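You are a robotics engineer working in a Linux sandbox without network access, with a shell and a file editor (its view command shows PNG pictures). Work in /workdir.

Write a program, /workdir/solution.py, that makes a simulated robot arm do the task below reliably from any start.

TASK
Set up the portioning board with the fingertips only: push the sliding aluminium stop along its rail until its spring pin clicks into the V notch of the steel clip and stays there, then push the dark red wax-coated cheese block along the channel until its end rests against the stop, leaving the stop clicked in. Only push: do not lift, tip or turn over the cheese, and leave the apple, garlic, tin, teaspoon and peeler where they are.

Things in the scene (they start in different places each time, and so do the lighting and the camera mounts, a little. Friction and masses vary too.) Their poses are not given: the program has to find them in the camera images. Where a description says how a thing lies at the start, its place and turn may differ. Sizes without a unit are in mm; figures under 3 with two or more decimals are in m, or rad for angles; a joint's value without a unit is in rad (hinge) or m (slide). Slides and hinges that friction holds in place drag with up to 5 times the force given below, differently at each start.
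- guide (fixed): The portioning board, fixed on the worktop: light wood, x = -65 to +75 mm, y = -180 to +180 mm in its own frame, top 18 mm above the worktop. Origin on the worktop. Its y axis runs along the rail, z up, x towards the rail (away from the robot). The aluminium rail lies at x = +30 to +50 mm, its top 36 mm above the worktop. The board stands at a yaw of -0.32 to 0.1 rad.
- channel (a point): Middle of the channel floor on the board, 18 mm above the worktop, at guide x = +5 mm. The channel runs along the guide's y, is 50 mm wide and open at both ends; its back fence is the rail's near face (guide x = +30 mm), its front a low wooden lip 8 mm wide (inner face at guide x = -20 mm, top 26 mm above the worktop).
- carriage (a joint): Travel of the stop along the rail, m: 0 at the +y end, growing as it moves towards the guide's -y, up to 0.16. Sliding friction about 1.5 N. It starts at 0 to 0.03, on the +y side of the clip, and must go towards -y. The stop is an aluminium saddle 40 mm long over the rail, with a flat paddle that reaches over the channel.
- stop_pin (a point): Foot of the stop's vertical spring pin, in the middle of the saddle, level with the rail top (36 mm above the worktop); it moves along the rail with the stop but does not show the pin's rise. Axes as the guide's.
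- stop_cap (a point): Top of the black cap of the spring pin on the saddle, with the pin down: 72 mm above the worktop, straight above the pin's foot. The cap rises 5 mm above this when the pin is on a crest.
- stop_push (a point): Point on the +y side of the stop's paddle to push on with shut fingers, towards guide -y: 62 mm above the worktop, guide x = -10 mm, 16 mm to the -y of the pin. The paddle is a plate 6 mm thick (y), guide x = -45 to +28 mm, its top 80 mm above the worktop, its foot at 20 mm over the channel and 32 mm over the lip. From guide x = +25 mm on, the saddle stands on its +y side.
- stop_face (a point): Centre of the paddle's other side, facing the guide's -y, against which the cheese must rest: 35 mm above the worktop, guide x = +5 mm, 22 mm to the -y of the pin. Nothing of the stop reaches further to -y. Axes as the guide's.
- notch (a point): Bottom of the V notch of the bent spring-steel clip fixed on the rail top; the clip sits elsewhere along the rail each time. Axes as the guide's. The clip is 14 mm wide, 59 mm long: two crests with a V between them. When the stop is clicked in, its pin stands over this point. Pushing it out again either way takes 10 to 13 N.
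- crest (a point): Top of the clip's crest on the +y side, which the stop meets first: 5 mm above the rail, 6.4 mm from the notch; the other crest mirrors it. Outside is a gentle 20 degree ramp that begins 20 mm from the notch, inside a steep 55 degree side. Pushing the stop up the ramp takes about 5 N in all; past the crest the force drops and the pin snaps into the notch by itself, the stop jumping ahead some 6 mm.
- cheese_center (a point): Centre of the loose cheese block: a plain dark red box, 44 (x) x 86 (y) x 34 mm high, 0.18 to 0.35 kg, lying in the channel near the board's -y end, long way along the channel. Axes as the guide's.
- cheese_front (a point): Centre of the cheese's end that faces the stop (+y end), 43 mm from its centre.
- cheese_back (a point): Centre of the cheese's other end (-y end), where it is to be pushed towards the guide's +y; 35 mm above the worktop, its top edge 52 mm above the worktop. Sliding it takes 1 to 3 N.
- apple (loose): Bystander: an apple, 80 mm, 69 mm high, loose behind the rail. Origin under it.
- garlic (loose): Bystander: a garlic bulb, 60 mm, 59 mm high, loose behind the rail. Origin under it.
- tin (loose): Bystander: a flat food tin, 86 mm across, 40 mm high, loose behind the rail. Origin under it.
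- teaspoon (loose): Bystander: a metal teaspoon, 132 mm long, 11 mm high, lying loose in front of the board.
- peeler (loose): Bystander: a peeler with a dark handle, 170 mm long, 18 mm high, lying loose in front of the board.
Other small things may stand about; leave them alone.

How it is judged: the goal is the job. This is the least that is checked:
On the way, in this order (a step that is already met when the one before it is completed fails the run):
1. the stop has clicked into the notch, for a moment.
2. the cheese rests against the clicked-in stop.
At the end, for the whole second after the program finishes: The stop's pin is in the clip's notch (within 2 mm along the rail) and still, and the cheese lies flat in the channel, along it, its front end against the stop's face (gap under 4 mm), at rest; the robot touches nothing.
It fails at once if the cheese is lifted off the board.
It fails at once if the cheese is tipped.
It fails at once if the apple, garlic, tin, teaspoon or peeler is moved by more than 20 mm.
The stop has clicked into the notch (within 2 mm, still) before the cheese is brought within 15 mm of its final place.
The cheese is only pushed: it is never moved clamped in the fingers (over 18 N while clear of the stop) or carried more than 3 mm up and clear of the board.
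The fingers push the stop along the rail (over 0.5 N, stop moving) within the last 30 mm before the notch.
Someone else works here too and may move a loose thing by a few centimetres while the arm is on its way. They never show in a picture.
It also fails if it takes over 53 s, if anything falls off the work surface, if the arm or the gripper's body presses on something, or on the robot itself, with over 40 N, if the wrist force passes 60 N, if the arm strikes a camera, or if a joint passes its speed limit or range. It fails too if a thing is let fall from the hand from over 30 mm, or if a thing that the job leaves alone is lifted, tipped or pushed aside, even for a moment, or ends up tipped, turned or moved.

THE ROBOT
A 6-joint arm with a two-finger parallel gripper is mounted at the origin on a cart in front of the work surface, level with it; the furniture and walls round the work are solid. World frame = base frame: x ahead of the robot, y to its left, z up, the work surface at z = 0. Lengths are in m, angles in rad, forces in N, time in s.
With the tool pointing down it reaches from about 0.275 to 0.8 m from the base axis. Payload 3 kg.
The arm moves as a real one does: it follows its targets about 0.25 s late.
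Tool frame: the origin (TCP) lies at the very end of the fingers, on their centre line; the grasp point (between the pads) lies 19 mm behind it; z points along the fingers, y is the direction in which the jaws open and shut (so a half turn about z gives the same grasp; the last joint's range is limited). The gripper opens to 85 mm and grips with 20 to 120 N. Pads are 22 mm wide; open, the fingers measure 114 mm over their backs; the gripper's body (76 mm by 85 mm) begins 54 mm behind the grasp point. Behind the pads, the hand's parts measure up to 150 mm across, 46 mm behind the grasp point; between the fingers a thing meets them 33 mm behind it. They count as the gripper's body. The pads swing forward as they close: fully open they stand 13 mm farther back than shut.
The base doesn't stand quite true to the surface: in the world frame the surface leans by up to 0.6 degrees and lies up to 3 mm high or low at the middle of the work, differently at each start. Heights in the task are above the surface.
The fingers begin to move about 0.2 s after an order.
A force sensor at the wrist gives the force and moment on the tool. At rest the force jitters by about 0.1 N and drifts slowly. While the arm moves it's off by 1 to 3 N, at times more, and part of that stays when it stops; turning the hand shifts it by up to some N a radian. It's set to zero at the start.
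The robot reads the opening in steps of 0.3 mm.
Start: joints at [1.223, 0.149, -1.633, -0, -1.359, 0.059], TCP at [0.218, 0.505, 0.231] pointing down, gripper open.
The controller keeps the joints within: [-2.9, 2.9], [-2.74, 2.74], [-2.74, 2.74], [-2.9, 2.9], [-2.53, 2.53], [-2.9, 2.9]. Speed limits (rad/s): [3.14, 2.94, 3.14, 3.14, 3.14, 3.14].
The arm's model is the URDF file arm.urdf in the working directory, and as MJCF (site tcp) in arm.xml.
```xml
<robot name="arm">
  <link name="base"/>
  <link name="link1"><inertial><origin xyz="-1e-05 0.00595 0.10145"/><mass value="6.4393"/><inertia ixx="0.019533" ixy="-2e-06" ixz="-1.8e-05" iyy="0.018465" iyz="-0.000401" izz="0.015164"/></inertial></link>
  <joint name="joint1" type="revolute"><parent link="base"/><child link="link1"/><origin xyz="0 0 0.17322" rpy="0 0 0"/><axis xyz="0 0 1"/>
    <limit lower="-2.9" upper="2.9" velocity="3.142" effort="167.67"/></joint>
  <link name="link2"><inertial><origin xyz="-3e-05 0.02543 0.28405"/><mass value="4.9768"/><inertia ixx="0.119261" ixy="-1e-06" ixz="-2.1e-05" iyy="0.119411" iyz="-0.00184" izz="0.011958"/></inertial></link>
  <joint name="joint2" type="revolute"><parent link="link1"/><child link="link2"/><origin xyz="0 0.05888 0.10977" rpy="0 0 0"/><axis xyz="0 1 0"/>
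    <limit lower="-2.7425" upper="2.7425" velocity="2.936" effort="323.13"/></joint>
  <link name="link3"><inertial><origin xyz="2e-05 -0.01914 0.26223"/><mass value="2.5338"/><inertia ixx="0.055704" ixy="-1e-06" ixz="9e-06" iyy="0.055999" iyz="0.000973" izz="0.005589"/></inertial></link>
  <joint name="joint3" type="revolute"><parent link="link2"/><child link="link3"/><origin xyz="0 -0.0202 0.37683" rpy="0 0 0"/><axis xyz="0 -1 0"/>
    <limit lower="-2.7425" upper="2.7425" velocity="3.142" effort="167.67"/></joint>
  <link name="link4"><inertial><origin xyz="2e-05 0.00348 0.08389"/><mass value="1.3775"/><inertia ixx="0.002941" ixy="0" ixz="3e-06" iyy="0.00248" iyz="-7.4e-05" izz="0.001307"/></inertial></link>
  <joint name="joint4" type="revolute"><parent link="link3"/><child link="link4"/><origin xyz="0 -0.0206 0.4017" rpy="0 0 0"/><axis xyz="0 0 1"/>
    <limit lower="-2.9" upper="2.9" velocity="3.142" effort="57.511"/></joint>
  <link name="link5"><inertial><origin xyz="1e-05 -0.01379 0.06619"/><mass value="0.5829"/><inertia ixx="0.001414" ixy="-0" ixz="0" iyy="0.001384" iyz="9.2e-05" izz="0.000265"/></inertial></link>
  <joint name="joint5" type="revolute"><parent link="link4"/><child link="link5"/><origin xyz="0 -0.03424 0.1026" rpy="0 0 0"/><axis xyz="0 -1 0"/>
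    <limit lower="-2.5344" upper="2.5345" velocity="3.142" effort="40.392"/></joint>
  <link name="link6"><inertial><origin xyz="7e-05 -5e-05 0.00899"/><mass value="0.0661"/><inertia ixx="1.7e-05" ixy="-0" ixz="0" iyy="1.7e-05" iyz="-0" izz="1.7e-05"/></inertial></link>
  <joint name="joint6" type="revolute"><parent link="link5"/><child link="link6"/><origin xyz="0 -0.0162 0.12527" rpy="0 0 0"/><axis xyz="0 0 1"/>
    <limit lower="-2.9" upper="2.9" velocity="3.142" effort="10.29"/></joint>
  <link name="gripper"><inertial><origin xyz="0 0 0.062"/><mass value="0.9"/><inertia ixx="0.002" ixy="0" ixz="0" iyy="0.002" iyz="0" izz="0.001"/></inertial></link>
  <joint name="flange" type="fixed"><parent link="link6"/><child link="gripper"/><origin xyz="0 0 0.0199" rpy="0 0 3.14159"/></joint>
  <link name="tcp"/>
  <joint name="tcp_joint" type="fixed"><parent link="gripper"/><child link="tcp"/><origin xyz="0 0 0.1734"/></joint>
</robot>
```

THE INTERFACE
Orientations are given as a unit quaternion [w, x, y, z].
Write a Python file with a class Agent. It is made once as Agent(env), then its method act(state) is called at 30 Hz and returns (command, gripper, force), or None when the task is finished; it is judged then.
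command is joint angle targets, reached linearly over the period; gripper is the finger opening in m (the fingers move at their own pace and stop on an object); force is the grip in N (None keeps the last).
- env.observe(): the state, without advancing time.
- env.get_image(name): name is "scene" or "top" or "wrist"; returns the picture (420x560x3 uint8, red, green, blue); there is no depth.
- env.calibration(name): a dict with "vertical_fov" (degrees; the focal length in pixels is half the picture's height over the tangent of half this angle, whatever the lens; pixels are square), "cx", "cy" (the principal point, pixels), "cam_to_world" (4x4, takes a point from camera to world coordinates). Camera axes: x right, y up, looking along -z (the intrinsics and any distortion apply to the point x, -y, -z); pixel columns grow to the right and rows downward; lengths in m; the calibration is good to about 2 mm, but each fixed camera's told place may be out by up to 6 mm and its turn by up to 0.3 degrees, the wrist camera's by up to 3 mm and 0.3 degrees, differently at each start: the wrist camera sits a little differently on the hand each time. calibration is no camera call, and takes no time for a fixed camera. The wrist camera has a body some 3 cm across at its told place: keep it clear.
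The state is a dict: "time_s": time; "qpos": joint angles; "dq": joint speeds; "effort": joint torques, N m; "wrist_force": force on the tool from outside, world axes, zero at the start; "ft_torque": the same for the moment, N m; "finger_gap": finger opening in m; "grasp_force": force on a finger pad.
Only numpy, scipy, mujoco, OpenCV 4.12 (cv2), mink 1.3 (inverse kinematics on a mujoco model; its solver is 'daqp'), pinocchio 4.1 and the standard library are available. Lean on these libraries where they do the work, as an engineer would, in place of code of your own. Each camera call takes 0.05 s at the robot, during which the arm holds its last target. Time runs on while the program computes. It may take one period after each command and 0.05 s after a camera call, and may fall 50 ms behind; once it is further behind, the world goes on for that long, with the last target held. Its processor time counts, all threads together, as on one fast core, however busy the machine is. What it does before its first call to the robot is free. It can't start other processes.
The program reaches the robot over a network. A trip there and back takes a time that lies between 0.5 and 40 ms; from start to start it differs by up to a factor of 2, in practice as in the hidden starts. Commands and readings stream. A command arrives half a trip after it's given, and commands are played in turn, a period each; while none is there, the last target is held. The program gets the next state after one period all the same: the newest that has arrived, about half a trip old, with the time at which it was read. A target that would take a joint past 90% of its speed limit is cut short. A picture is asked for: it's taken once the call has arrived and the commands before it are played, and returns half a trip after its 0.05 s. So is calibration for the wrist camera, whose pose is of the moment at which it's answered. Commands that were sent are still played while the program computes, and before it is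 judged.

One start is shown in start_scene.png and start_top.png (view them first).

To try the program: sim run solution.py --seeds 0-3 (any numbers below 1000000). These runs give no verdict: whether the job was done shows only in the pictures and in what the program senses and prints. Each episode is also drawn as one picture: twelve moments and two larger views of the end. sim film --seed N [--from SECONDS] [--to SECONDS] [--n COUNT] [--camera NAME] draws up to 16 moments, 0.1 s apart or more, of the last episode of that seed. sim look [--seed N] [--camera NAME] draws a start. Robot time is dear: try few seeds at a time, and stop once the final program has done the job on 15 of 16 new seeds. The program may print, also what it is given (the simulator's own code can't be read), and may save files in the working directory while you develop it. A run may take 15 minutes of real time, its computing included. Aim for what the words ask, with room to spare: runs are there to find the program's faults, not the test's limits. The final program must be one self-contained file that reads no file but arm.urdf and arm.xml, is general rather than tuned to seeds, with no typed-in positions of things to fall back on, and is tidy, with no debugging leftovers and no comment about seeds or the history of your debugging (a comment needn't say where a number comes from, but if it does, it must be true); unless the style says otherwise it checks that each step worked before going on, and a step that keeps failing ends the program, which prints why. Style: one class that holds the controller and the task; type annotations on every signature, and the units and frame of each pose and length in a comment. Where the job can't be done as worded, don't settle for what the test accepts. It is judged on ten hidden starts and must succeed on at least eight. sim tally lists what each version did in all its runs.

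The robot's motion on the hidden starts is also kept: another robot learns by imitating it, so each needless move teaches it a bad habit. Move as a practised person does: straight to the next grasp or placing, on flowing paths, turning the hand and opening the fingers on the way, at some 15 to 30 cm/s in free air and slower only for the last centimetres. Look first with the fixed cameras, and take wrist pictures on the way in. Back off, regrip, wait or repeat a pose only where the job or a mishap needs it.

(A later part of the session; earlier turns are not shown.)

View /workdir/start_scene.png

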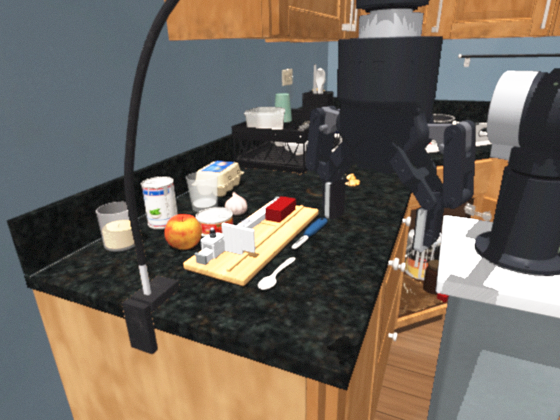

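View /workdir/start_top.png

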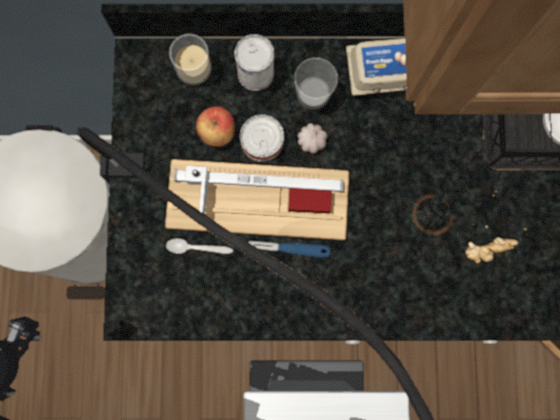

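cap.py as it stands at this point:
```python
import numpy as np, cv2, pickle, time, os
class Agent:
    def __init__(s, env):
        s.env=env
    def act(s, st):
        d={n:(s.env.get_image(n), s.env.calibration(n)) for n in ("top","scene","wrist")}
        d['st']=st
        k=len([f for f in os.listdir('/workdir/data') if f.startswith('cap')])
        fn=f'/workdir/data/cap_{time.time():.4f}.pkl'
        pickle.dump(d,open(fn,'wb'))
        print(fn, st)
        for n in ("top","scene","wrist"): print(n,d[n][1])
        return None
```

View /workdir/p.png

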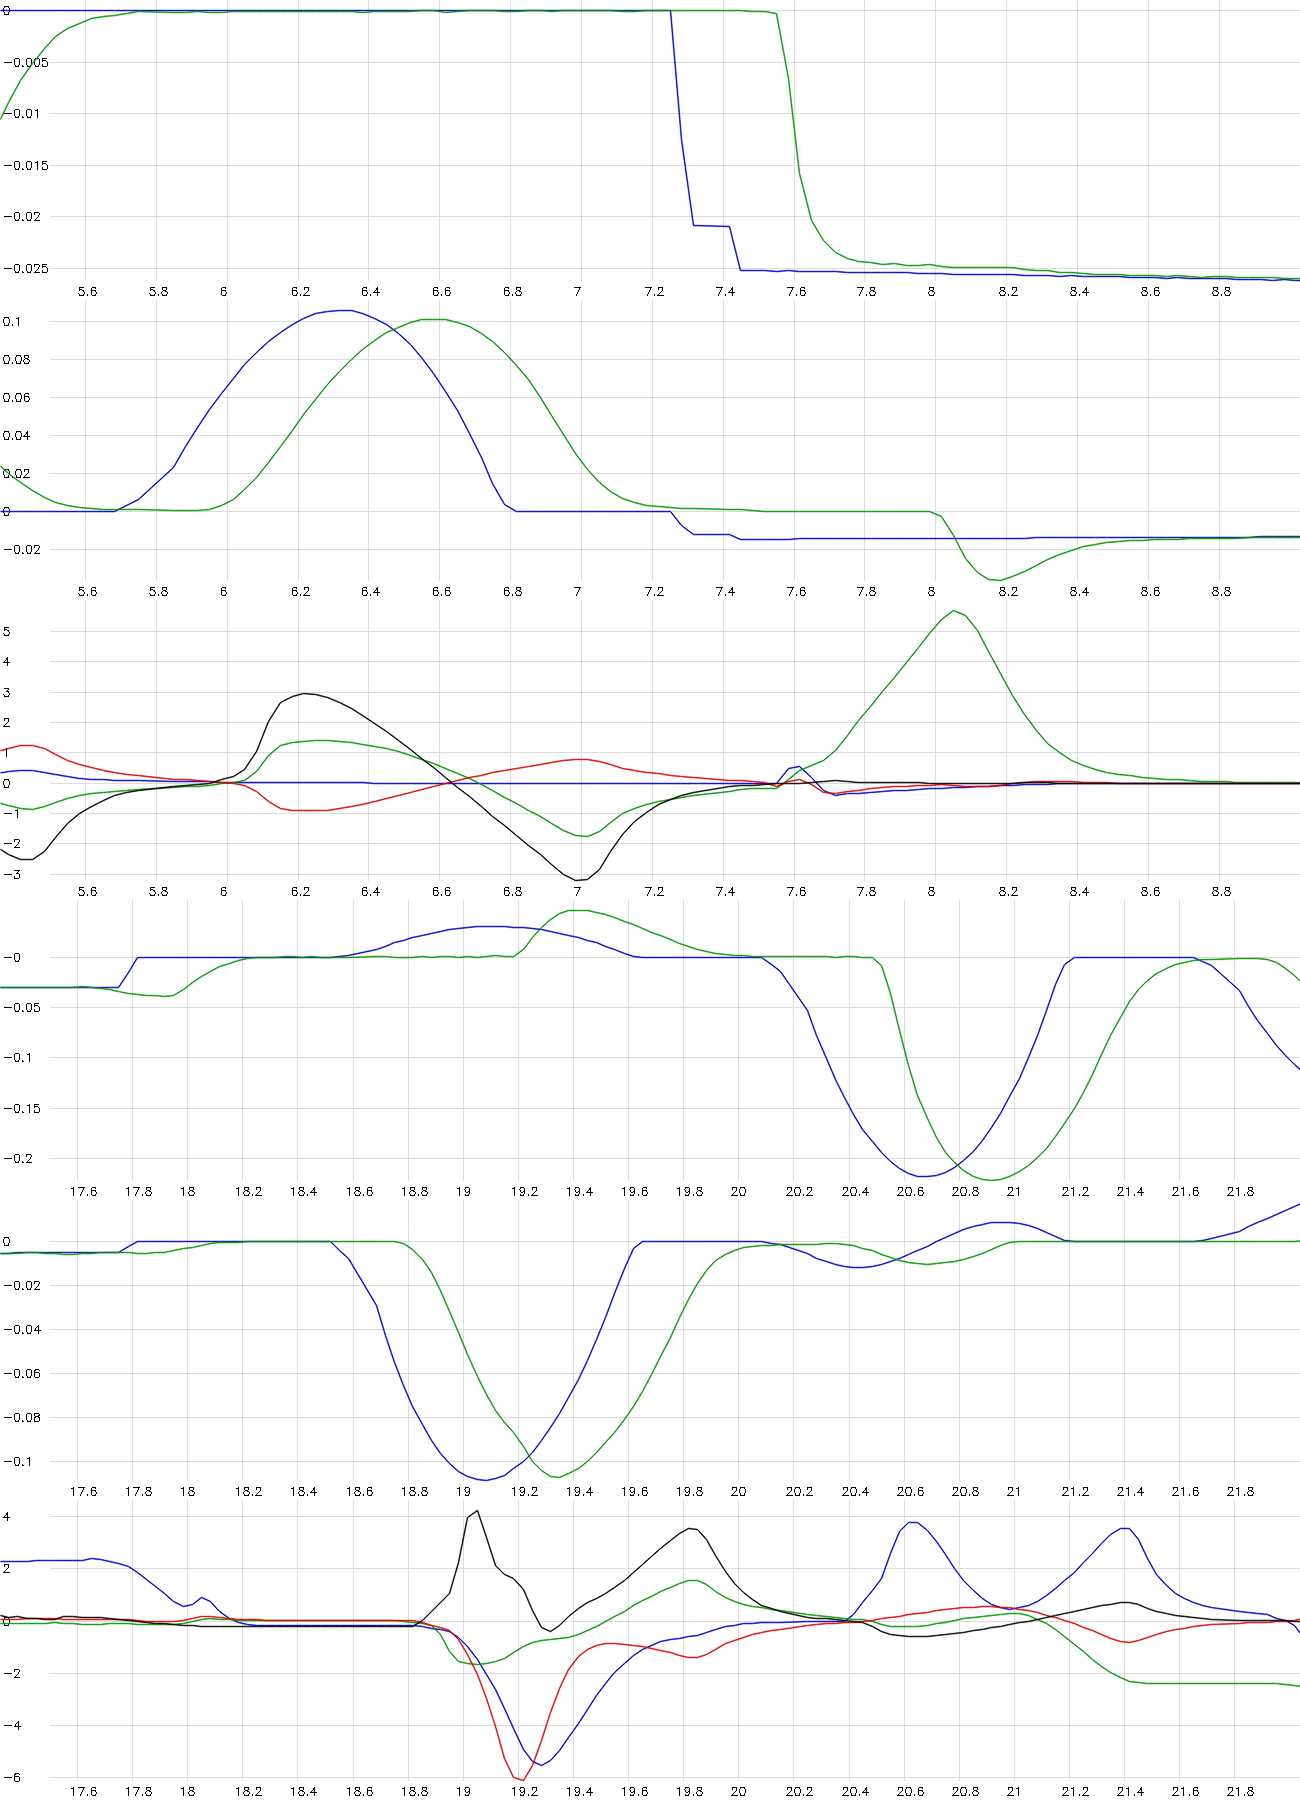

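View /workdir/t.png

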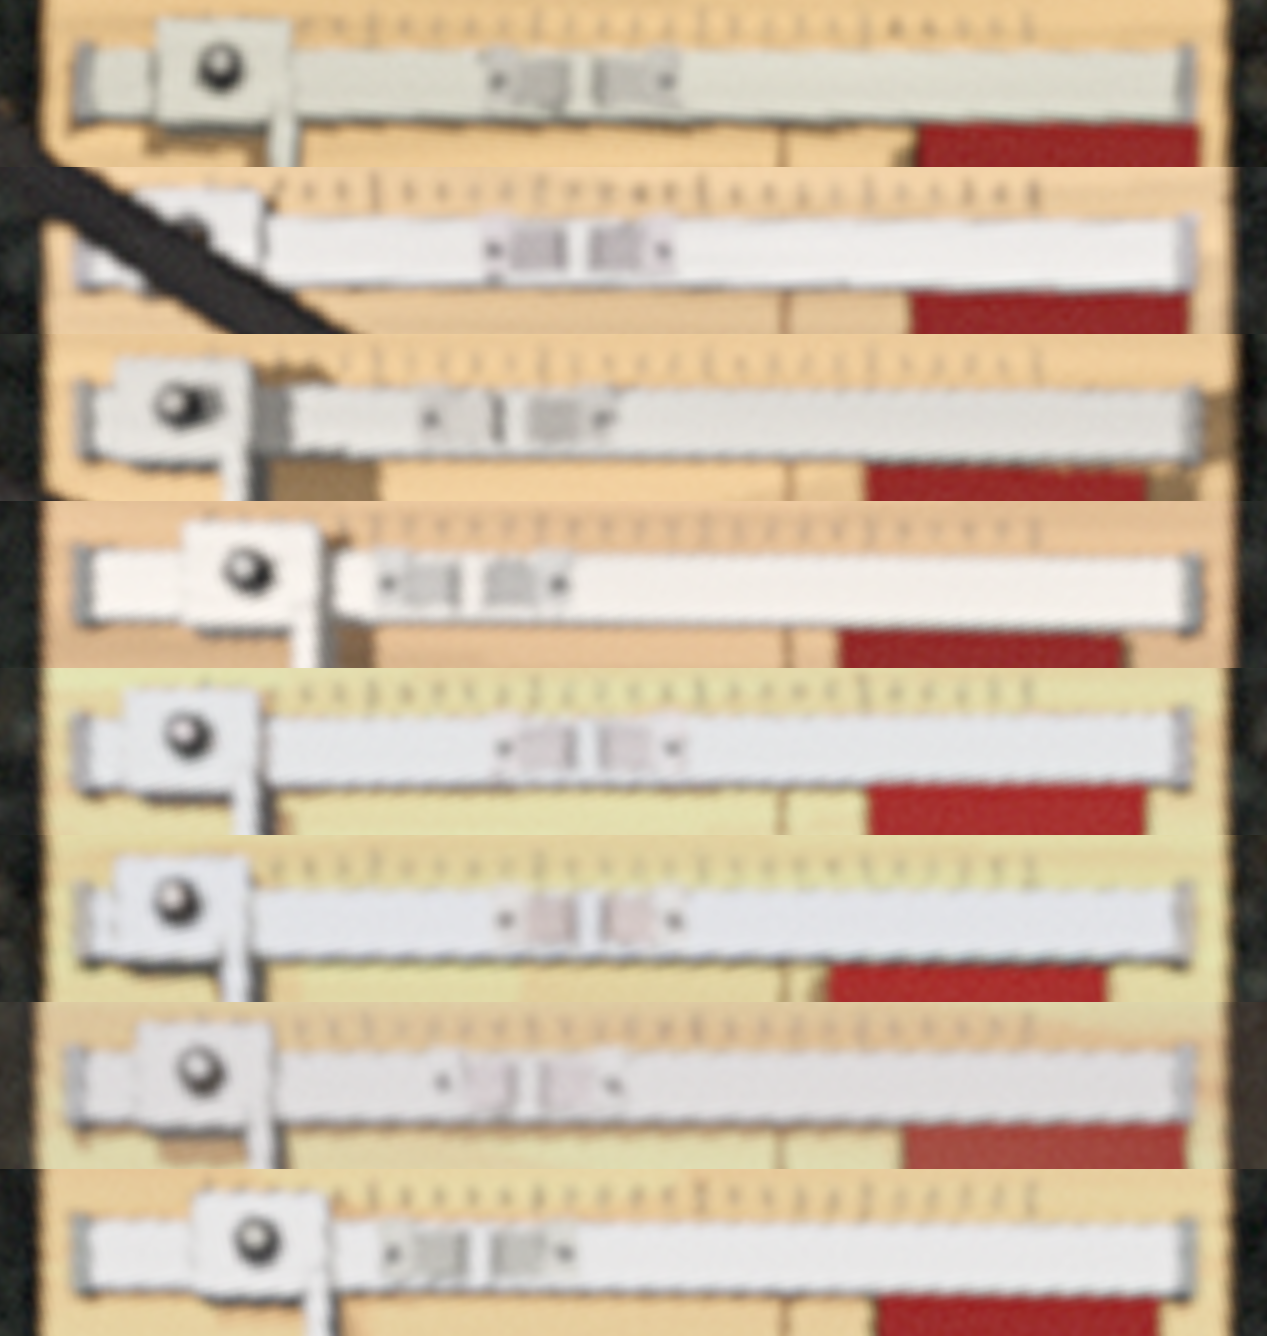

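```bash
cd /workdir; cat > solution.py <<'E'
"""Click the sliding stop into its clip, then push the cheese against it, with shut fingertips.

Lengths are in m, angles in rad, forces in N, times in s. "World" is the robot's base frame.
"Guide" is the board's frame: origin on the worktop, y along the rail, x towards it, z up.
"""
from collections import deque
from typing import Any, Generator

import cv2
import mink
import mujoco
import numpy as np
from scipy.interpolate import CubicHermiteSpline
from scipy.ndimage import gaussian_filter1d
from scipy.optimize import least_squares
from scipy.spatial.transform import Rotation

type Command = tuple[np.ndarray, float, float]  # joint targets (rad), opening (m), grip (N)
type Steps[T] = Generator[Command, None, T]  # one command a period, then a result
type View = dict[str, Any]  # a camera's calibration dict, with its picture under "image"
type Vector = np.ndarray | tuple[float, float, float]

PERIOD = 1 / 30  # s
PICTURE_AGE = 0.05  # s, from a picture's exposure to the state read after it
TRIES = 3  # for each step

# The things: m, guide frame; pairs are (low, high).
BOARD_X, BOARD_Y, BOARD_TOP = (-0.065, 0.075), (-0.18, 0.18), 0.018
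BOARD_YAWS = (-0.32, 0.10)  # rad, about world z
RAIL_X, RIVET_Z = 0.040, 0.037  # the rail's centre line, the top of the clip's rivets
RIVET_Y = 0.0255  # from the notch to either rivet
RAMP_Y = (0.0064, 0.020)  # from the notch to the crest and to the foot of a ramp
TRAVEL = 0.16  # of the stop, end to end
PADDLE_X, PADDLE_Z, PADDLE_THICKNESS = (-0.042, 0.024), (0.026, 0.080), 0.006
PIN_Y = 0.019  # from the paddle's mid-plane to the pin
CHEESE_X, CHEESE_Z, CHEESE_LENGTH = (-0.013, 0.023), (0.018, 0.052), 0.086

# The hand points down with its jaws across the rail and its camera on the guide's +y side.
TOOL_AXES = np.array([[0.0, 1.0, 0.0], [1.0, 0.0, 0.0], [0.0, 0.0, -1.0]])  # guide frame
FINGER_REACH = 0.011  # m along guide y, from the TCP to the pads' pushing edges
HAND_ROW, FINGER_ROW, FINGER_COLUMNS = 335, 265, (235, 370)  # px, shut hand in the wrist picture

# Where the TCP goes: m, guide frame.
STOP_PUSH_X, STOP_PUSH_Z = -0.010, 0.058
CHEESE_PUSH_X, CHEESE_PUSH_Z = 0.004, 0.031
CLEAR_Z = 0.105  # above everything on the board
RUN_UP = 0.008  # along y, from where a push begins to the thing pushed
SNAP_Y = 0.0053  # along y, what is left of the way to the notch when the force has dropped

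TOUCH_SPEED, PUSH_SPEED, CLICK_SPEED, SEAT_SPEED = 0.045, 0.09, 0.013, 0.005  # m/s
PUSH_ACCELERATION = 0.2  # m/s^2
BUMP_FORCE = 8.0  # N, that counts as a collision in free air
JAM_FORCE = 22.0  # N, more than the stiffest stop takes


class Agent:
    """Finds the board, then does the two pushes, checking each by touch and by sight."""

    def __init__(self, env: Any) -> None:
        self.env = env
        model = mujoco.MjModel.from_xml_path("arm.xml")
        self.commanded = mink.Configuration(model)
        self.measured = mink.Configuration(model)
        self.tcp_task = mink.FrameTask("tcp", "site", position_cost=1.0, orientation_cost=1.0)
        self.state: dict[str, Any] = {}
        self.forces: deque[np.ndarray] = deque(maxlen=10)  # N, world axes, newest last
        self.target = np.zeros(3)  # m, world: commanded TCP
        self.velocity = np.zeros(3)  # m/s, world: of the commanded TCP
        self.hand_yaw = 0.0  # rad about world z: commanded turn of TOOL_AXES
        self.origin = np.zeros(3)  # m, world: the guide's origin
        self.yaw = 0.0  # rad about world z: the guide's turn
        self.wrist_lens: dict[str, Any] = {}
        self.camera_to_tool = np.eye(4)  # m, the wrist camera's pose in the tool frame
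        self.steps = self._job()

    def act(self, state: dict[str, Any]) -> Command | None:
        """Give the next command, or None when the job is done or given up."""
        self.state = state
        self.forces.append(np.array(state["wrist_force"]))
        try:
            return next(self.steps, None)
        except RuntimeError as reason:
            print(f"Gave up: {reason}")
            return None

    # ------------------------------------------------------------------ the task

    def _job(self) -> Steps[None]:
        """The whole task. Every *_y is in m along guide y; a thing's is that of its middle."""
        self._take_over()
        paddle_y, notch_y, cheese_y = self._survey()

        behind_y = paddle_y + PADDLE_THICKNESS / 2 + FINGER_REACH
        yield from self._glide((-0.035, behind_y + 0.045, 0.125), (0.09, -0.06, -0.11), 0.22)
        if not self._fit_board(self._look("wrist"), fit_yaw=False):
            raise RuntimeError("the wrist camera does not show the board where the top camera did")

        paddle_y, felt_paddle_y = yield from self._set_stop(paddle_y, notch_y, cheese_y)
        yield from self._set_cheese(cheese_y, paddle_y, felt_paddle_y)
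        print("Done: the stop is clicked in and the cheese rests against it.")

    def _set_stop(self, paddle_y: float, notch_y: float | None,
                  cheese_y: float) -> Steps[tuple[float, float]]:
        """Click the stop in. Returns the paddle's place as seen and as felt (m, guide y)."""
        way = -1.0  # sign of the push along guide y
        start_y = paddle_y
        far_y = max(start_y - TRAVEL, cheese_y + CHEESE_LENGTH / 2 + 0.015)
        for attempt in range(TRIES):
            reach = way * (PADDLE_THICKNESS / 2 + FINGER_REACH)  # from TCP to the paddle's middle
            begin_y = paddle_y - reach - way * RUN_UP
            if attempt:
                yield from self._glide((STOP_PUSH_X, begin_y - way * 0.012, CLEAR_Z),
                                       (0, 0, -0.05), 0.12)
            felt_y = None
            if (yield from self._glide((STOP_PUSH_X, begin_y, STOP_PUSH_Z),
                                       (0, way * TOUCH_SPEED, 0), 0.11, guarded=True)):
                slow_y = begin_y if notch_y is None else notch_y - PIN_Y - reach - way * 0.012
                end_y = (far_y if way < 0 else start_y) - reach
                drop_y = yield from self._push_to_click(way, slow_y, end_y)
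                if drop_y is not None:
                    felt_y = drop_y + way * SNAP_Y + reach
                    if notch_y is None or abs(felt_y + PIN_Y - notch_y) > 0.009:
                        notch_y = felt_y + PIN_Y

            # Leave over the paddle, towards the cheese, and look back at it in passing.
            yield from self._back_off(way)
            paddle_y = self._in_guide(self.target)[1] + reach + way * 0.012
            if way < 0:
                yield from self._glide((STOP_PUSH_X, paddle_y + 0.010, CLEAR_Z),
                                       (0, -0.14, 0.03), 0.10)
            yield from self._glide((0, paddle_y - 0.080, CLEAR_Z + 0.005), (0, -0.19, -0.02), 0.18)
            paddle_y = self._find_paddle(self._look("wrist"))
            if paddle_y is None:
                raise RuntimeError("the stop's paddle is not to be seen after the push")
            if notch_y is not None:
                miss = paddle_y + PIN_Y - notch_y
                if felt_y is not None and abs(miss) < 0.005:
                    return paddle_y, felt_y
                way = -float(np.sign(miss))
            print("The stop is not clicked in.")
        raise RuntimeError(f"the stop did not click in after {TRIES} pushes")

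    def _set_cheese(self, cheese_y: float, paddle_y: float, felt_paddle_y: float) -> Steps[None]:
        """Push the cheese against the paddle, as seen and as felt (all m, guide y)."""
        reach = CHEESE_LENGTH / 2 + FINGER_REACH  # from the TCP to the cheese's middle
        abreast = (CHEESE_LENGTH + PADDLE_THICKNESS) / 2  # from there to the paddle's, when seated
        seat_y = felt_paddle_y - abreast - reach  # of the TCP
        for _ in range(TRIES):
            cheese_y = yield from self._get_behind_cheese(cheese_y, reach)
            touch_y = None
            if (yield from self._glide((CHEESE_PUSH_X, cheese_y - reach - RUN_UP, CHEESE_PUSH_Z),
                                       (0, TOUCH_SPEED, 0), 0.075, guarded=True)):
                touch_y = yield from self._push_to_seat(seat_y)

            yield from self._back_off(1.0)
            above = self._in_guide(self.target)
            yield from self._glide((CHEESE_PUSH_X, above[1] - 0.008, CLEAR_Z), (0, 0, 0), 0.12)
            cheese_y = self._see_cheese()
            felt = touch_y is not None and abs(touch_y - seat_y) < 0.0035
            if felt and abs(paddle_y - abreast - cheese_y) < 0.006:
                return
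            if cheese_y > paddle_y - abreast + 0.006:
                raise RuntimeError("the stop gave way to the cheese")
            print("The cheese is not against the stop.")
        raise RuntimeError(f"the cheese did not come to rest against the stop in {TRIES} pushes")

    def _get_behind_cheese(self, cheese_y: float, reach: float) -> Steps[float]:
        """Come down behind the cheese, which someone may have moved; return its guide y, m."""
        for _ in range(TRIES):
            hover_y = cheese_y - reach - 0.022
            yield from self._glide((CHEESE_PUSH_X, hover_y, CHEESE_Z[1] + 0.018),
                                   (0, -0.01, -0.08), 0.14)
            cheese_y = self._see_cheese()
            if cheese_y - reach - hover_y > 0.012:
                return cheese_y
        raise RuntimeError("the cheese keeps moving under the hand")

    def _push_to_click(self, way: float, slow_y: float, end_y: float) -> Steps[float | None]:
        """Push the stop until the force drops; return the TCP's guide y there (m), or None."""
        loads: deque[float] = deque([0.0] * 14, maxlen=14)  # N, against the push, newest last
        for command, load in self._stroke(way, slow_y, end_y, CLICK_SPEED):
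            loads.append(load)
            history = list(loads)
            ramp = float(np.median(history[-11:-4]))
            if ramp > 2.5 and max(history[-2:]) < 0.45 * ramp:
                return self._tcp_y()
            if load > JAM_FORCE:
                break
            yield command
        return None

    def _push_to_seat(self, seat_y: float) -> Steps[float | None]:
        """Push the cheese until it meets something; return the TCP's guide y there (m), or None."""
        loads: deque[float] = deque([0.0], maxlen=20)  # N, against the push, newest last
        for command, load in self._stroke(1.0, seat_y - 0.002, seat_y + 0.005, SEAT_SPEED):
            near = self._tcp_y() > seat_y - 0.0035
            if load > (np.median(loads) + 2.0 if near else BUMP_FORCE):
                return self._tcp_y()
            loads.append(load)
            yield command
        return None

    # ------------------------------------------------------------------ motion

    def _take_over(self) -> None:
        """Start the targets from where the arm is, and note how the camera sits on the hand."""
        self.commanded.update(self.state["qpos"])
        tool = self._tool_pose(self.state["qpos"])
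        self.target = tool[:3, 3].copy()
        self.hand_yaw = float(np.arctan2(-tool[0, 0], tool[1, 0]))
        self.wrist_lens = self.env.calibration("wrist")
        self.camera_to_tool = np.linalg.inv(tool) @ self.wrist_lens["cam_to_world"]

    def _command(self, target: np.ndarray, hand_yaw: float) -> Command:
        """Joint targets for a TCP position (m, world) and hand yaw (rad), fingers shut."""
        self.velocity = (target - self.target) / PERIOD
        self.target, self.hand_yaw = target, hand_yaw
        turn = mink.SO3.from_matrix(self._turn(hand_yaw) @ TOOL_AXES)
        self.tcp_task.set_target(mink.SE3.from_rotation_and_translation(turn, target))
        for _ in range(2):
            step = mink.solve_ik(self.commanded, [self.tcp_task], 1.0, "daqp", damping=1e-6)
            self.commanded.integrate_inplace(step, 1.0)
        return self.commanded.q.copy(), 0.0, 20.0

    def _glide(self, goal: Vector, arrival: Vector, speed: float,
               guarded: bool = False) -> Steps[bool]:
        """Curve on from the present motion to goal (m, guide), passing it at arrival (m/s, guide).

        speed is the mean, m/s. The hand squares up with the board on the way.
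        A guarded glide ends early, with False, if the hand runs into something.
        """
        end = self._in_world(goal)
        duration = max(np.linalg.norm(end - self.target) / speed, 0.25)
        times = PERIOD * np.arange(1, np.ceil(duration / PERIOD) + 1)
        curve = CubicHermiteSpline(
            [0.0, times[-1]],
            [[*self.target, self.hand_yaw], [*end, self.yaw]],
            [[*self.velocity, 0.0], [*self._turn(self.yaw) @ arrival, 0.0]])
        free = np.median(self.forces, axis=0)
        for pose in curve(times):
            if guarded and np.linalg.norm(self.forces[-1] - free) > BUMP_FORCE:
                self.target = self._tool_pose(self.state["qpos"])[:3, 3]
                self.velocity = np.zeros(3)
                return False
            yield self._command(pose[:3], pose[3])
        return True

    def _stroke(self, way: float, slow_y: float, end_y: float,
                creep: float) -> Generator[tuple[Command, float], None, None]:
        """A level push along guide y: brisk up to slow_y, then at creep (m/s) up to end_y (m).

        Gives each command together with the present force against the push, N.
        """
        along = way * self._turn(self.yaw)[:, 1]
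        free = np.median(self.forces, axis=0)
        begin_y = self._in_guide(self.target)[1]
        while way * (end_y - (y := self._in_guide(self.target)[1])) > 0:
            gone, left = max(way * (y - begin_y) - RUN_UP, 0.0), max(way * (slow_y - y), 0.0)
            speed = min(PUSH_SPEED,
                        np.sqrt(TOUCH_SPEED**2 + 2 * PUSH_ACCELERATION * gone),
                        np.sqrt(creep**2 + 2 * PUSH_ACCELERATION * left))
            command = self._command(self.target + along * speed * PERIOD, self.yaw)
            yield command, float((free - self.forces[-1]) @ along)

    def _back_off(self, way: float) -> Steps[None]:
        """Draw back from a push of that sign along guide y, level at first, then curving up."""
        self.velocity = np.zeros(3)
        goal = self._in_guide(self.target) + (0, -way * 0.012, 0.006)
        yield from self._glide(goal, (0, -way * 0.04, 0.06), 0.045)

    # ------------------------------------------------------------------ frames

    @staticmethod
    def _turn(yaw: float) -> np.ndarray:
        """The rotation by yaw (rad) about z."""
        return Rotation.from_euler("z", yaw).as_matrix()

    def _in_world(self, points: Vector) -> np.ndarray:
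        """Guide points (m, last axis xyz) in the world frame."""
        return np.asarray(points) @ self._turn(self.yaw).T + self.origin

    def _in_guide(self, points: np.ndarray) -> np.ndarray:
        """World points (m, last axis xyz) in the guide frame."""
        return (points - self.origin) @ self._turn(self.yaw)

    def _tool_pose(self, qpos: np.ndarray) -> np.ndarray:
        """The tool's pose (4x4, m, world) at these joint angles (rad)."""
        self.measured.update(qpos)
        return self.measured.get_transform_frame_to_world("tcp", "site").as_matrix()

    def _tcp_y(self) -> float:
        """Where the TCP really is: m, guide y."""
        return float(self._in_guide(self._tool_pose(self.state["qpos"])[:3, 3])[1])

    # ------------------------------------------------------------------ seeing

    def _look(self, name: str) -> View:
        """Take a picture; the wrist camera's pose is that of the moment of exposure."""
        image = self.env.get_image(name).astype(np.float32)
        if name != "wrist":
            return {**self.env.calibration(name), "image": image}
        state = self.env.observe()
        tool = self._tool_pose(state["qpos"] - PICTURE_AGE * state["dq"])
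        image[HAND_ROW:] = np.nan
        image[FINGER_ROW:, slice(*FINGER_COLUMNS)] = np.nan
        return {**self.wrist_lens, "cam_to_world": tool @ self.camera_to_tool, "image": image}

    @staticmethod
    def _colours(view: View, points: np.ndarray) -> np.ndarray:
        """Red, green and blue planes seen at a grid of world points (m); NaN where out of sight."""
        pose, image = view["cam_to_world"], view["image"]
        focal = image.shape[0] / 2 / np.tan(np.radians(view["vertical_fov"]) / 2)  # px
        x, y, z = np.moveaxis((points - pose[:3, 3]) @ pose[:3, :3], -1, 0).astype(np.float32)
        columns = (view["cx"] - focal * x / z).astype(np.float32)
        rows = (view["cy"] + focal * y / z).astype(np.float32)
        seen = cv2.remap(image, columns, rows, cv2.INTER_LINEAR, borderValue=(np.nan,) * 3)
        return np.moveaxis(seen, -1, 0)

    @staticmethod
    def _grid(xs: np.ndarray, ys: np.ndarray, z: float) -> np.ndarray:
        """Level grid of points (m), indexed [x, y]."""
        return np.stack(np.broadcast_arrays(xs[:, None], ys[None, :], z), axis=-1)

    @staticmethod
    def _is_wood(colours: np.ndarray) -> np.ndarray:
        """Which samples look like the board, lit or in shadow."""
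        red, green, blue = colours
        return (red > 80) & (green > 0.55 * red) & (blue < 0.83 * red)

    def _survey(self) -> tuple[float, float | None, float]:
        """Find the board from above, and the paddle, notch and cheese on it (m, guide y)."""
        for _ in range(TRIES):
            view = self._look("top")
            self._search_board(view)
            if self._fit_board(view, fit_yaw=True):
                paddle_y, cheese_y = self._find_paddle(view), self._find_cheese(view)
                if paddle_y is not None and cheese_y is not None:
                    return paddle_y, self._find_notch(view, paddle_y + PIN_Y), cheese_y
        raise RuntimeError("the top camera does not show the board with its stop and cheese")

    def _search_board(self, view: View) -> None:
        """Set the guide frame roughly: the best match to the board's outline within reach."""
        cell = 0.004  # m
        xs, ys = np.arange(0.15, 0.90, cell), np.arange(-0.55, 0.55, cell)  # m, world
        wood = self._is_wood(self._colours(view, self._grid(xs, ys, BOARD_TOP))).astype(np.float32)
        half_x, half_y = 36, 54  # cells
        patch = self._grid(cell * np.arange(-half_x, half_x + 1),
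                           cell * np.arange(-half_y, half_y + 1), 0.0)
        best = -np.inf
        for yaw in np.linspace(*BOARD_YAWS, 13):
            x, y, _ = np.moveaxis(patch @ self._turn(yaw), -1, 0)
            outside = np.max([BOARD_X[0] - x, x - BOARD_X[1], BOARD_Y[0] - y, y - BOARD_Y[1]], 0)
            outline = (-np.sign(outside) * (abs(outside) < 0.012)).astype(np.float32)
            _, score, _, (j, i) = cv2.minMaxLoc(cv2.matchTemplate(wood, outline, cv2.TM_CCORR))
            if score > best:
                best, self.yaw = score, float(yaw)
                self.origin = np.array([xs[i + half_x], ys[j + half_y], 0.0])

    def _fit_board(self, view: View, fit_yaw: bool) -> bool:
        """Refine the guide frame on the board's edges; False if too little of them is seen."""
        eye = self._in_guide(view["cam_to_world"][:3, 3])
        across = np.arange(-0.018, 0.0221, 0.0005)  # m, outwards from an edge
        points, normals, offsets = [], [], []  # guide frame; offsets in m along the normals
        for axis, span, other in ((0, BOARD_X, BOARD_Y), (1, BOARD_Y, BOARD_X)):
            for sign, edge in zip((-1, 1), span):
                normal = sign * np.eye(3)[axis]
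                line = np.zeros((40, 3))
                line[:, axis] = edge
                line[:, 1 - axis] = np.linspace(other[0] + 0.015, other[1] - 0.015, len(line))
                # A side that faces the camera is outlined by its foot, any other by its top.
                line[:, 2] = 0.0 if sign * (eye[axis] - edge) > 0 else BOARD_TOP
                strip = self._in_world(line[:, None] + across[:, None] * normal)
                colours = self._colours(view, strip)
                wood, dark = self._is_wood(colours), colours[0] <= 80
                step = wood[:, :-7] & dark[:, 2:-5] & dark[:, 7:]
                found = step.any(axis=1)
                last = step.shape[1] - 1 - step[:, ::-1].argmax(axis=1)
                points.append(line[found])
                normals.append(np.tile(normal, (found.sum(), 1)))
                offsets.append(across[last[found]])
        point, normal, offset = map(np.concatenate, (points, normals, offsets))
        if min(np.count_nonzero(normal[:, :2], axis=0)) < 6:
            return False
        lever = np.cross(point, normal)[:, 2]
        design = np.column_stack([normal[:, :2], lever] if fit_yaw else [normal[:, :2]])
        fit = least_squares(lambda change: design @ change - offset, np.zeros(design.shape[1]),
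                            jac=lambda change: design, loss="soft_l1", f_scale=0.001)
        self.origin = self._in_world((fit.x[0], fit.x[1], 0.0))
        if fit_yaw:
            self.yaw += float(fit.x[2])
        return bool(np.median(abs(fit.fun)) < 0.004)

    def _find_box(self, view: View, span_x: tuple[float, float], span_z: tuple[float, float],
                  length: float, red: bool) -> float | None:
        """Guide y (m) of the middle of a red or grey box of known size (m) lying in the channel.

        Each line of sight that shows the box's colour votes for the places that put the box
        in its way; each that shows wood votes against them.
        """
        cell, limit = 0.0005, 0.24  # m
        ys = np.arange(-limit, limit, cell)
        top = self._grid(np.arange(*span_x, 0.002), ys, span_z[1])
        eye = self._in_guide(view["cam_to_world"][:3, 3])
        foot = eye + (top - eye) * (eye[2] - span_z[0]) / (eye[2] - span_z[1])
        colours = self._colours(view, self._in_world(top))
        r, g, b = colours
        match = (r > 35) & (g < 0.5 * r) & (b < 0.55 * r) if red else (r > 80) & (b > 0.85 * r)
        inside = (foot[..., 0] > span_x[0]) & (foot[..., 0] < span_x[1])
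        votes = (match.astype(float) - self._is_wood(colours))[inside]
        first = np.minimum(top[..., 1], foot[..., 1])[inside] - length / 2
        last = np.maximum(top[..., 1], foot[..., 1])[inside] + length / 2
        bins = {"bins": len(ys), "range": (-limit, limit), "weights": votes}
        score = np.cumsum(np.histogram(first.clip(-limit, limit), **bins)[0]
                          - np.histogram(last.clip(-limit, limit), **bins)[0])
        score = gaussian_filter1d(score, 1.5)
        if not red:
            score[abs(ys) > 0.15] = 0.0
        return float(ys[score.argmax()] + cell) if score.max() > (300 if red else 40) else None

    def _find_paddle(self, view: View) -> float | None:
        """Guide y (m) of the paddle's mid-plane, if it is seen."""
        return self._find_box(view, PADDLE_X, PADDLE_Z, PADDLE_THICKNESS, red=False)

    def _find_cheese(self, view: View) -> float | None:
        """Guide y (m) of the cheese's middle, if it is seen."""
        return self._find_box(view, CHEESE_X, CHEESE_Z, CHEESE_LENGTH, red=True)

    def _see_cheese(self) -> float:
        """Guide y (m) of the cheese's middle, from a fresh wrist picture."""
        for _ in range(TRIES):
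            if (cheese_y := self._find_cheese(self._look("wrist"))) is not None:
                return cheese_y
        raise RuntimeError("the wrist camera does not show the cheese in the channel")

    def _find_notch(self, view: View, pin_y: float) -> float | None:
        """Guide y (m) of the notch, midway between the clip's rivets; None if they are hidden."""
        cell = 0.0005  # m
        ys = np.arange(pin_y - TRAVEL - 0.035, pin_y - 0.024, cell)
        strip = self._grid(RAIL_X + np.linspace(-0.0015, 0.0015, 5), ys, RIVET_Z)
        shade = np.log(self._colours(view, self._in_world(strip))[1].mean(axis=0) + 1)
        shade = gaussian_filter1d(shade, 1.5)
        beside, rivet = round(0.004 / cell), round(RIVET_Y / cell)
        spot = (np.minimum(np.roll(shade, beside), np.roll(shade, -beside)) - shade).clip(0)
        spot[:beside] = spot[-beside:] = 0.0
        pair = np.sqrt(spot[:-2 * rivet] * spot[2 * rivet:])
        return float(ys[rivet + pair.argmax()]) if pair.max() > 0.04 else None
E
cat > off.py <<'E'
import pickle,glob,cv2,numpy as np,time,solution as S
class Env:
    def __init__(s,d): s.d=d
    def get_image(s,n): return s.d[n][0]
    def calibration(s,n): return s.d[n][1]
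o=[]
for f in sorted(glob.glob('data/cap*')):
    d=pickle.load(open(f,'rb'));A=S.Agent(Env(d));t=time.process_time();p,n,c=A._survey();t=time.process_time()-t
    print(A.origin.round(4),round(A.yaw,3),np.round([p+.019,n or np.nan,c],4),round(t,3))
    v=A._look('top');xs=np.arange(.09,-.08,-.001);ys=np.arange(.2,-.2,-.001)
    im=np.ascontiguousarray(np.nan_to_num(np.moveaxis(A._colours(v,A._in_world(A._grid(xs,ys,.037))),0,-1))[...,::-1]).astype(np.uint8)
    eye=A._in_guide(v['cam_to_world'][:3,3])
    def px(q): q=np.array(q);q=eye+(q-eye)*(eye[2]-.037)/(eye[2]-q[2]);return int(round((.2-q[1])*1000)),int(round((.09-q[0])*1000))
    for q in [(x,y,.018) for x in S.BOARD_X for y in S.BOARD_Y]+[(-.04,p,.08),(.015,p,.08),(.005,c-.043,.052),(.005,c+.043,.052)]+([(.04,n,.037)] if n else []): cv2.circle(im,px(q),2,(255,0,0),-1)
    o.append(im)
while len(o)%4:o.append(o[0]*0)
cv2.imwrite('t.png',np.vstack([np.hstack(o[i:i+4]) for i in range(0,len(o),4)]))
E
sed -i 's/print(fn, st)/pass/; /for n in.*print/d' cap.py; sim run cap.py --seeds 8-23 | tail -1; python off.py
```

View /workdir/t.png

```text
16 run
[0.4851 0.0966 0.    ] 0.076 [ 0.1245  0.017  -0.125 ] 0.046
[0.4468 0.1452 0.    ] -0.073 [ 0.1315  0.0175 -0.1225] 0.038
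[0.4659 0.1346 0.    ] -0.281 [ 0.1345  0.0365 -0.11  ] 0.037
[0.466  0.1224 0.    ] -0.316 [ 0.115   0.05   -0.1015] 0.037
[0.4916 0.1152 0.    ] -0.295 [ 0.132   0.0135 -0.111 ] 0.039
[0.5301 0.1173 0.    ] -0.207 [ 0.1355  0.014  -0.0985] 0.049
[0.4685 0.0848 0.    ] -0.16 [ 0.1295  0.033  -0.122 ] 0.052
[0.4663 0.105  0.    ] -0.226 [ 0.1125  0.0475 -0.113 ] 0.038
[0.5134 0.1106 0.    ] -0.31 [ 0.1315  0.05   -0.11  ] 0.038
[0.5131 0.1395 0.    ] -0.262 [ 0.1125 -0.0015 -0.0995] 0.041
[0.454  0.1869 0.    ] 0.016 [ 0.126  0.044 -0.113] 0.033
[0.4416 0.0642 0.    ] 0.002 [ 0.1095  0.0505 -0.114 ] 0.033
[0.4673 0.1475 0.    ] -0.247 [ 0.134   0.0045 -0.102 ] 0.032
[0.5413 0.1708 0.    ] -0.214 [ 0.138  0.053 -0.099] 0.033
[0.4419 0.062  0.    ] 0.043 [ 0.116  0.026 -0.109] 0.032
[0.5377 0.1483 0.    ] -0.306 [ 0.1265 -0.0015 -0.1   ] 0.033
[0.5278 0.1373 0.    ] -0.175 [ 0.113 -0.009 -0.103] 0.035
Traceback (most recent call last):
  File "/workdir/off.py", line 8, in <module>
    d=pickle.load(open(f,'rb'));A=S.Agent(Env(d));t=time.process_time();p,n,c=A._survey();t=time.process_time()-t
                                                                              ~~~~~~~~~^^
  File "/workdir/solution.py", line 339, in _survey
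    raise RuntimeError("the top camera does not show the board with its stop and cheese")
RuntimeError: the top camera does not show the board with its stop and cheese
```

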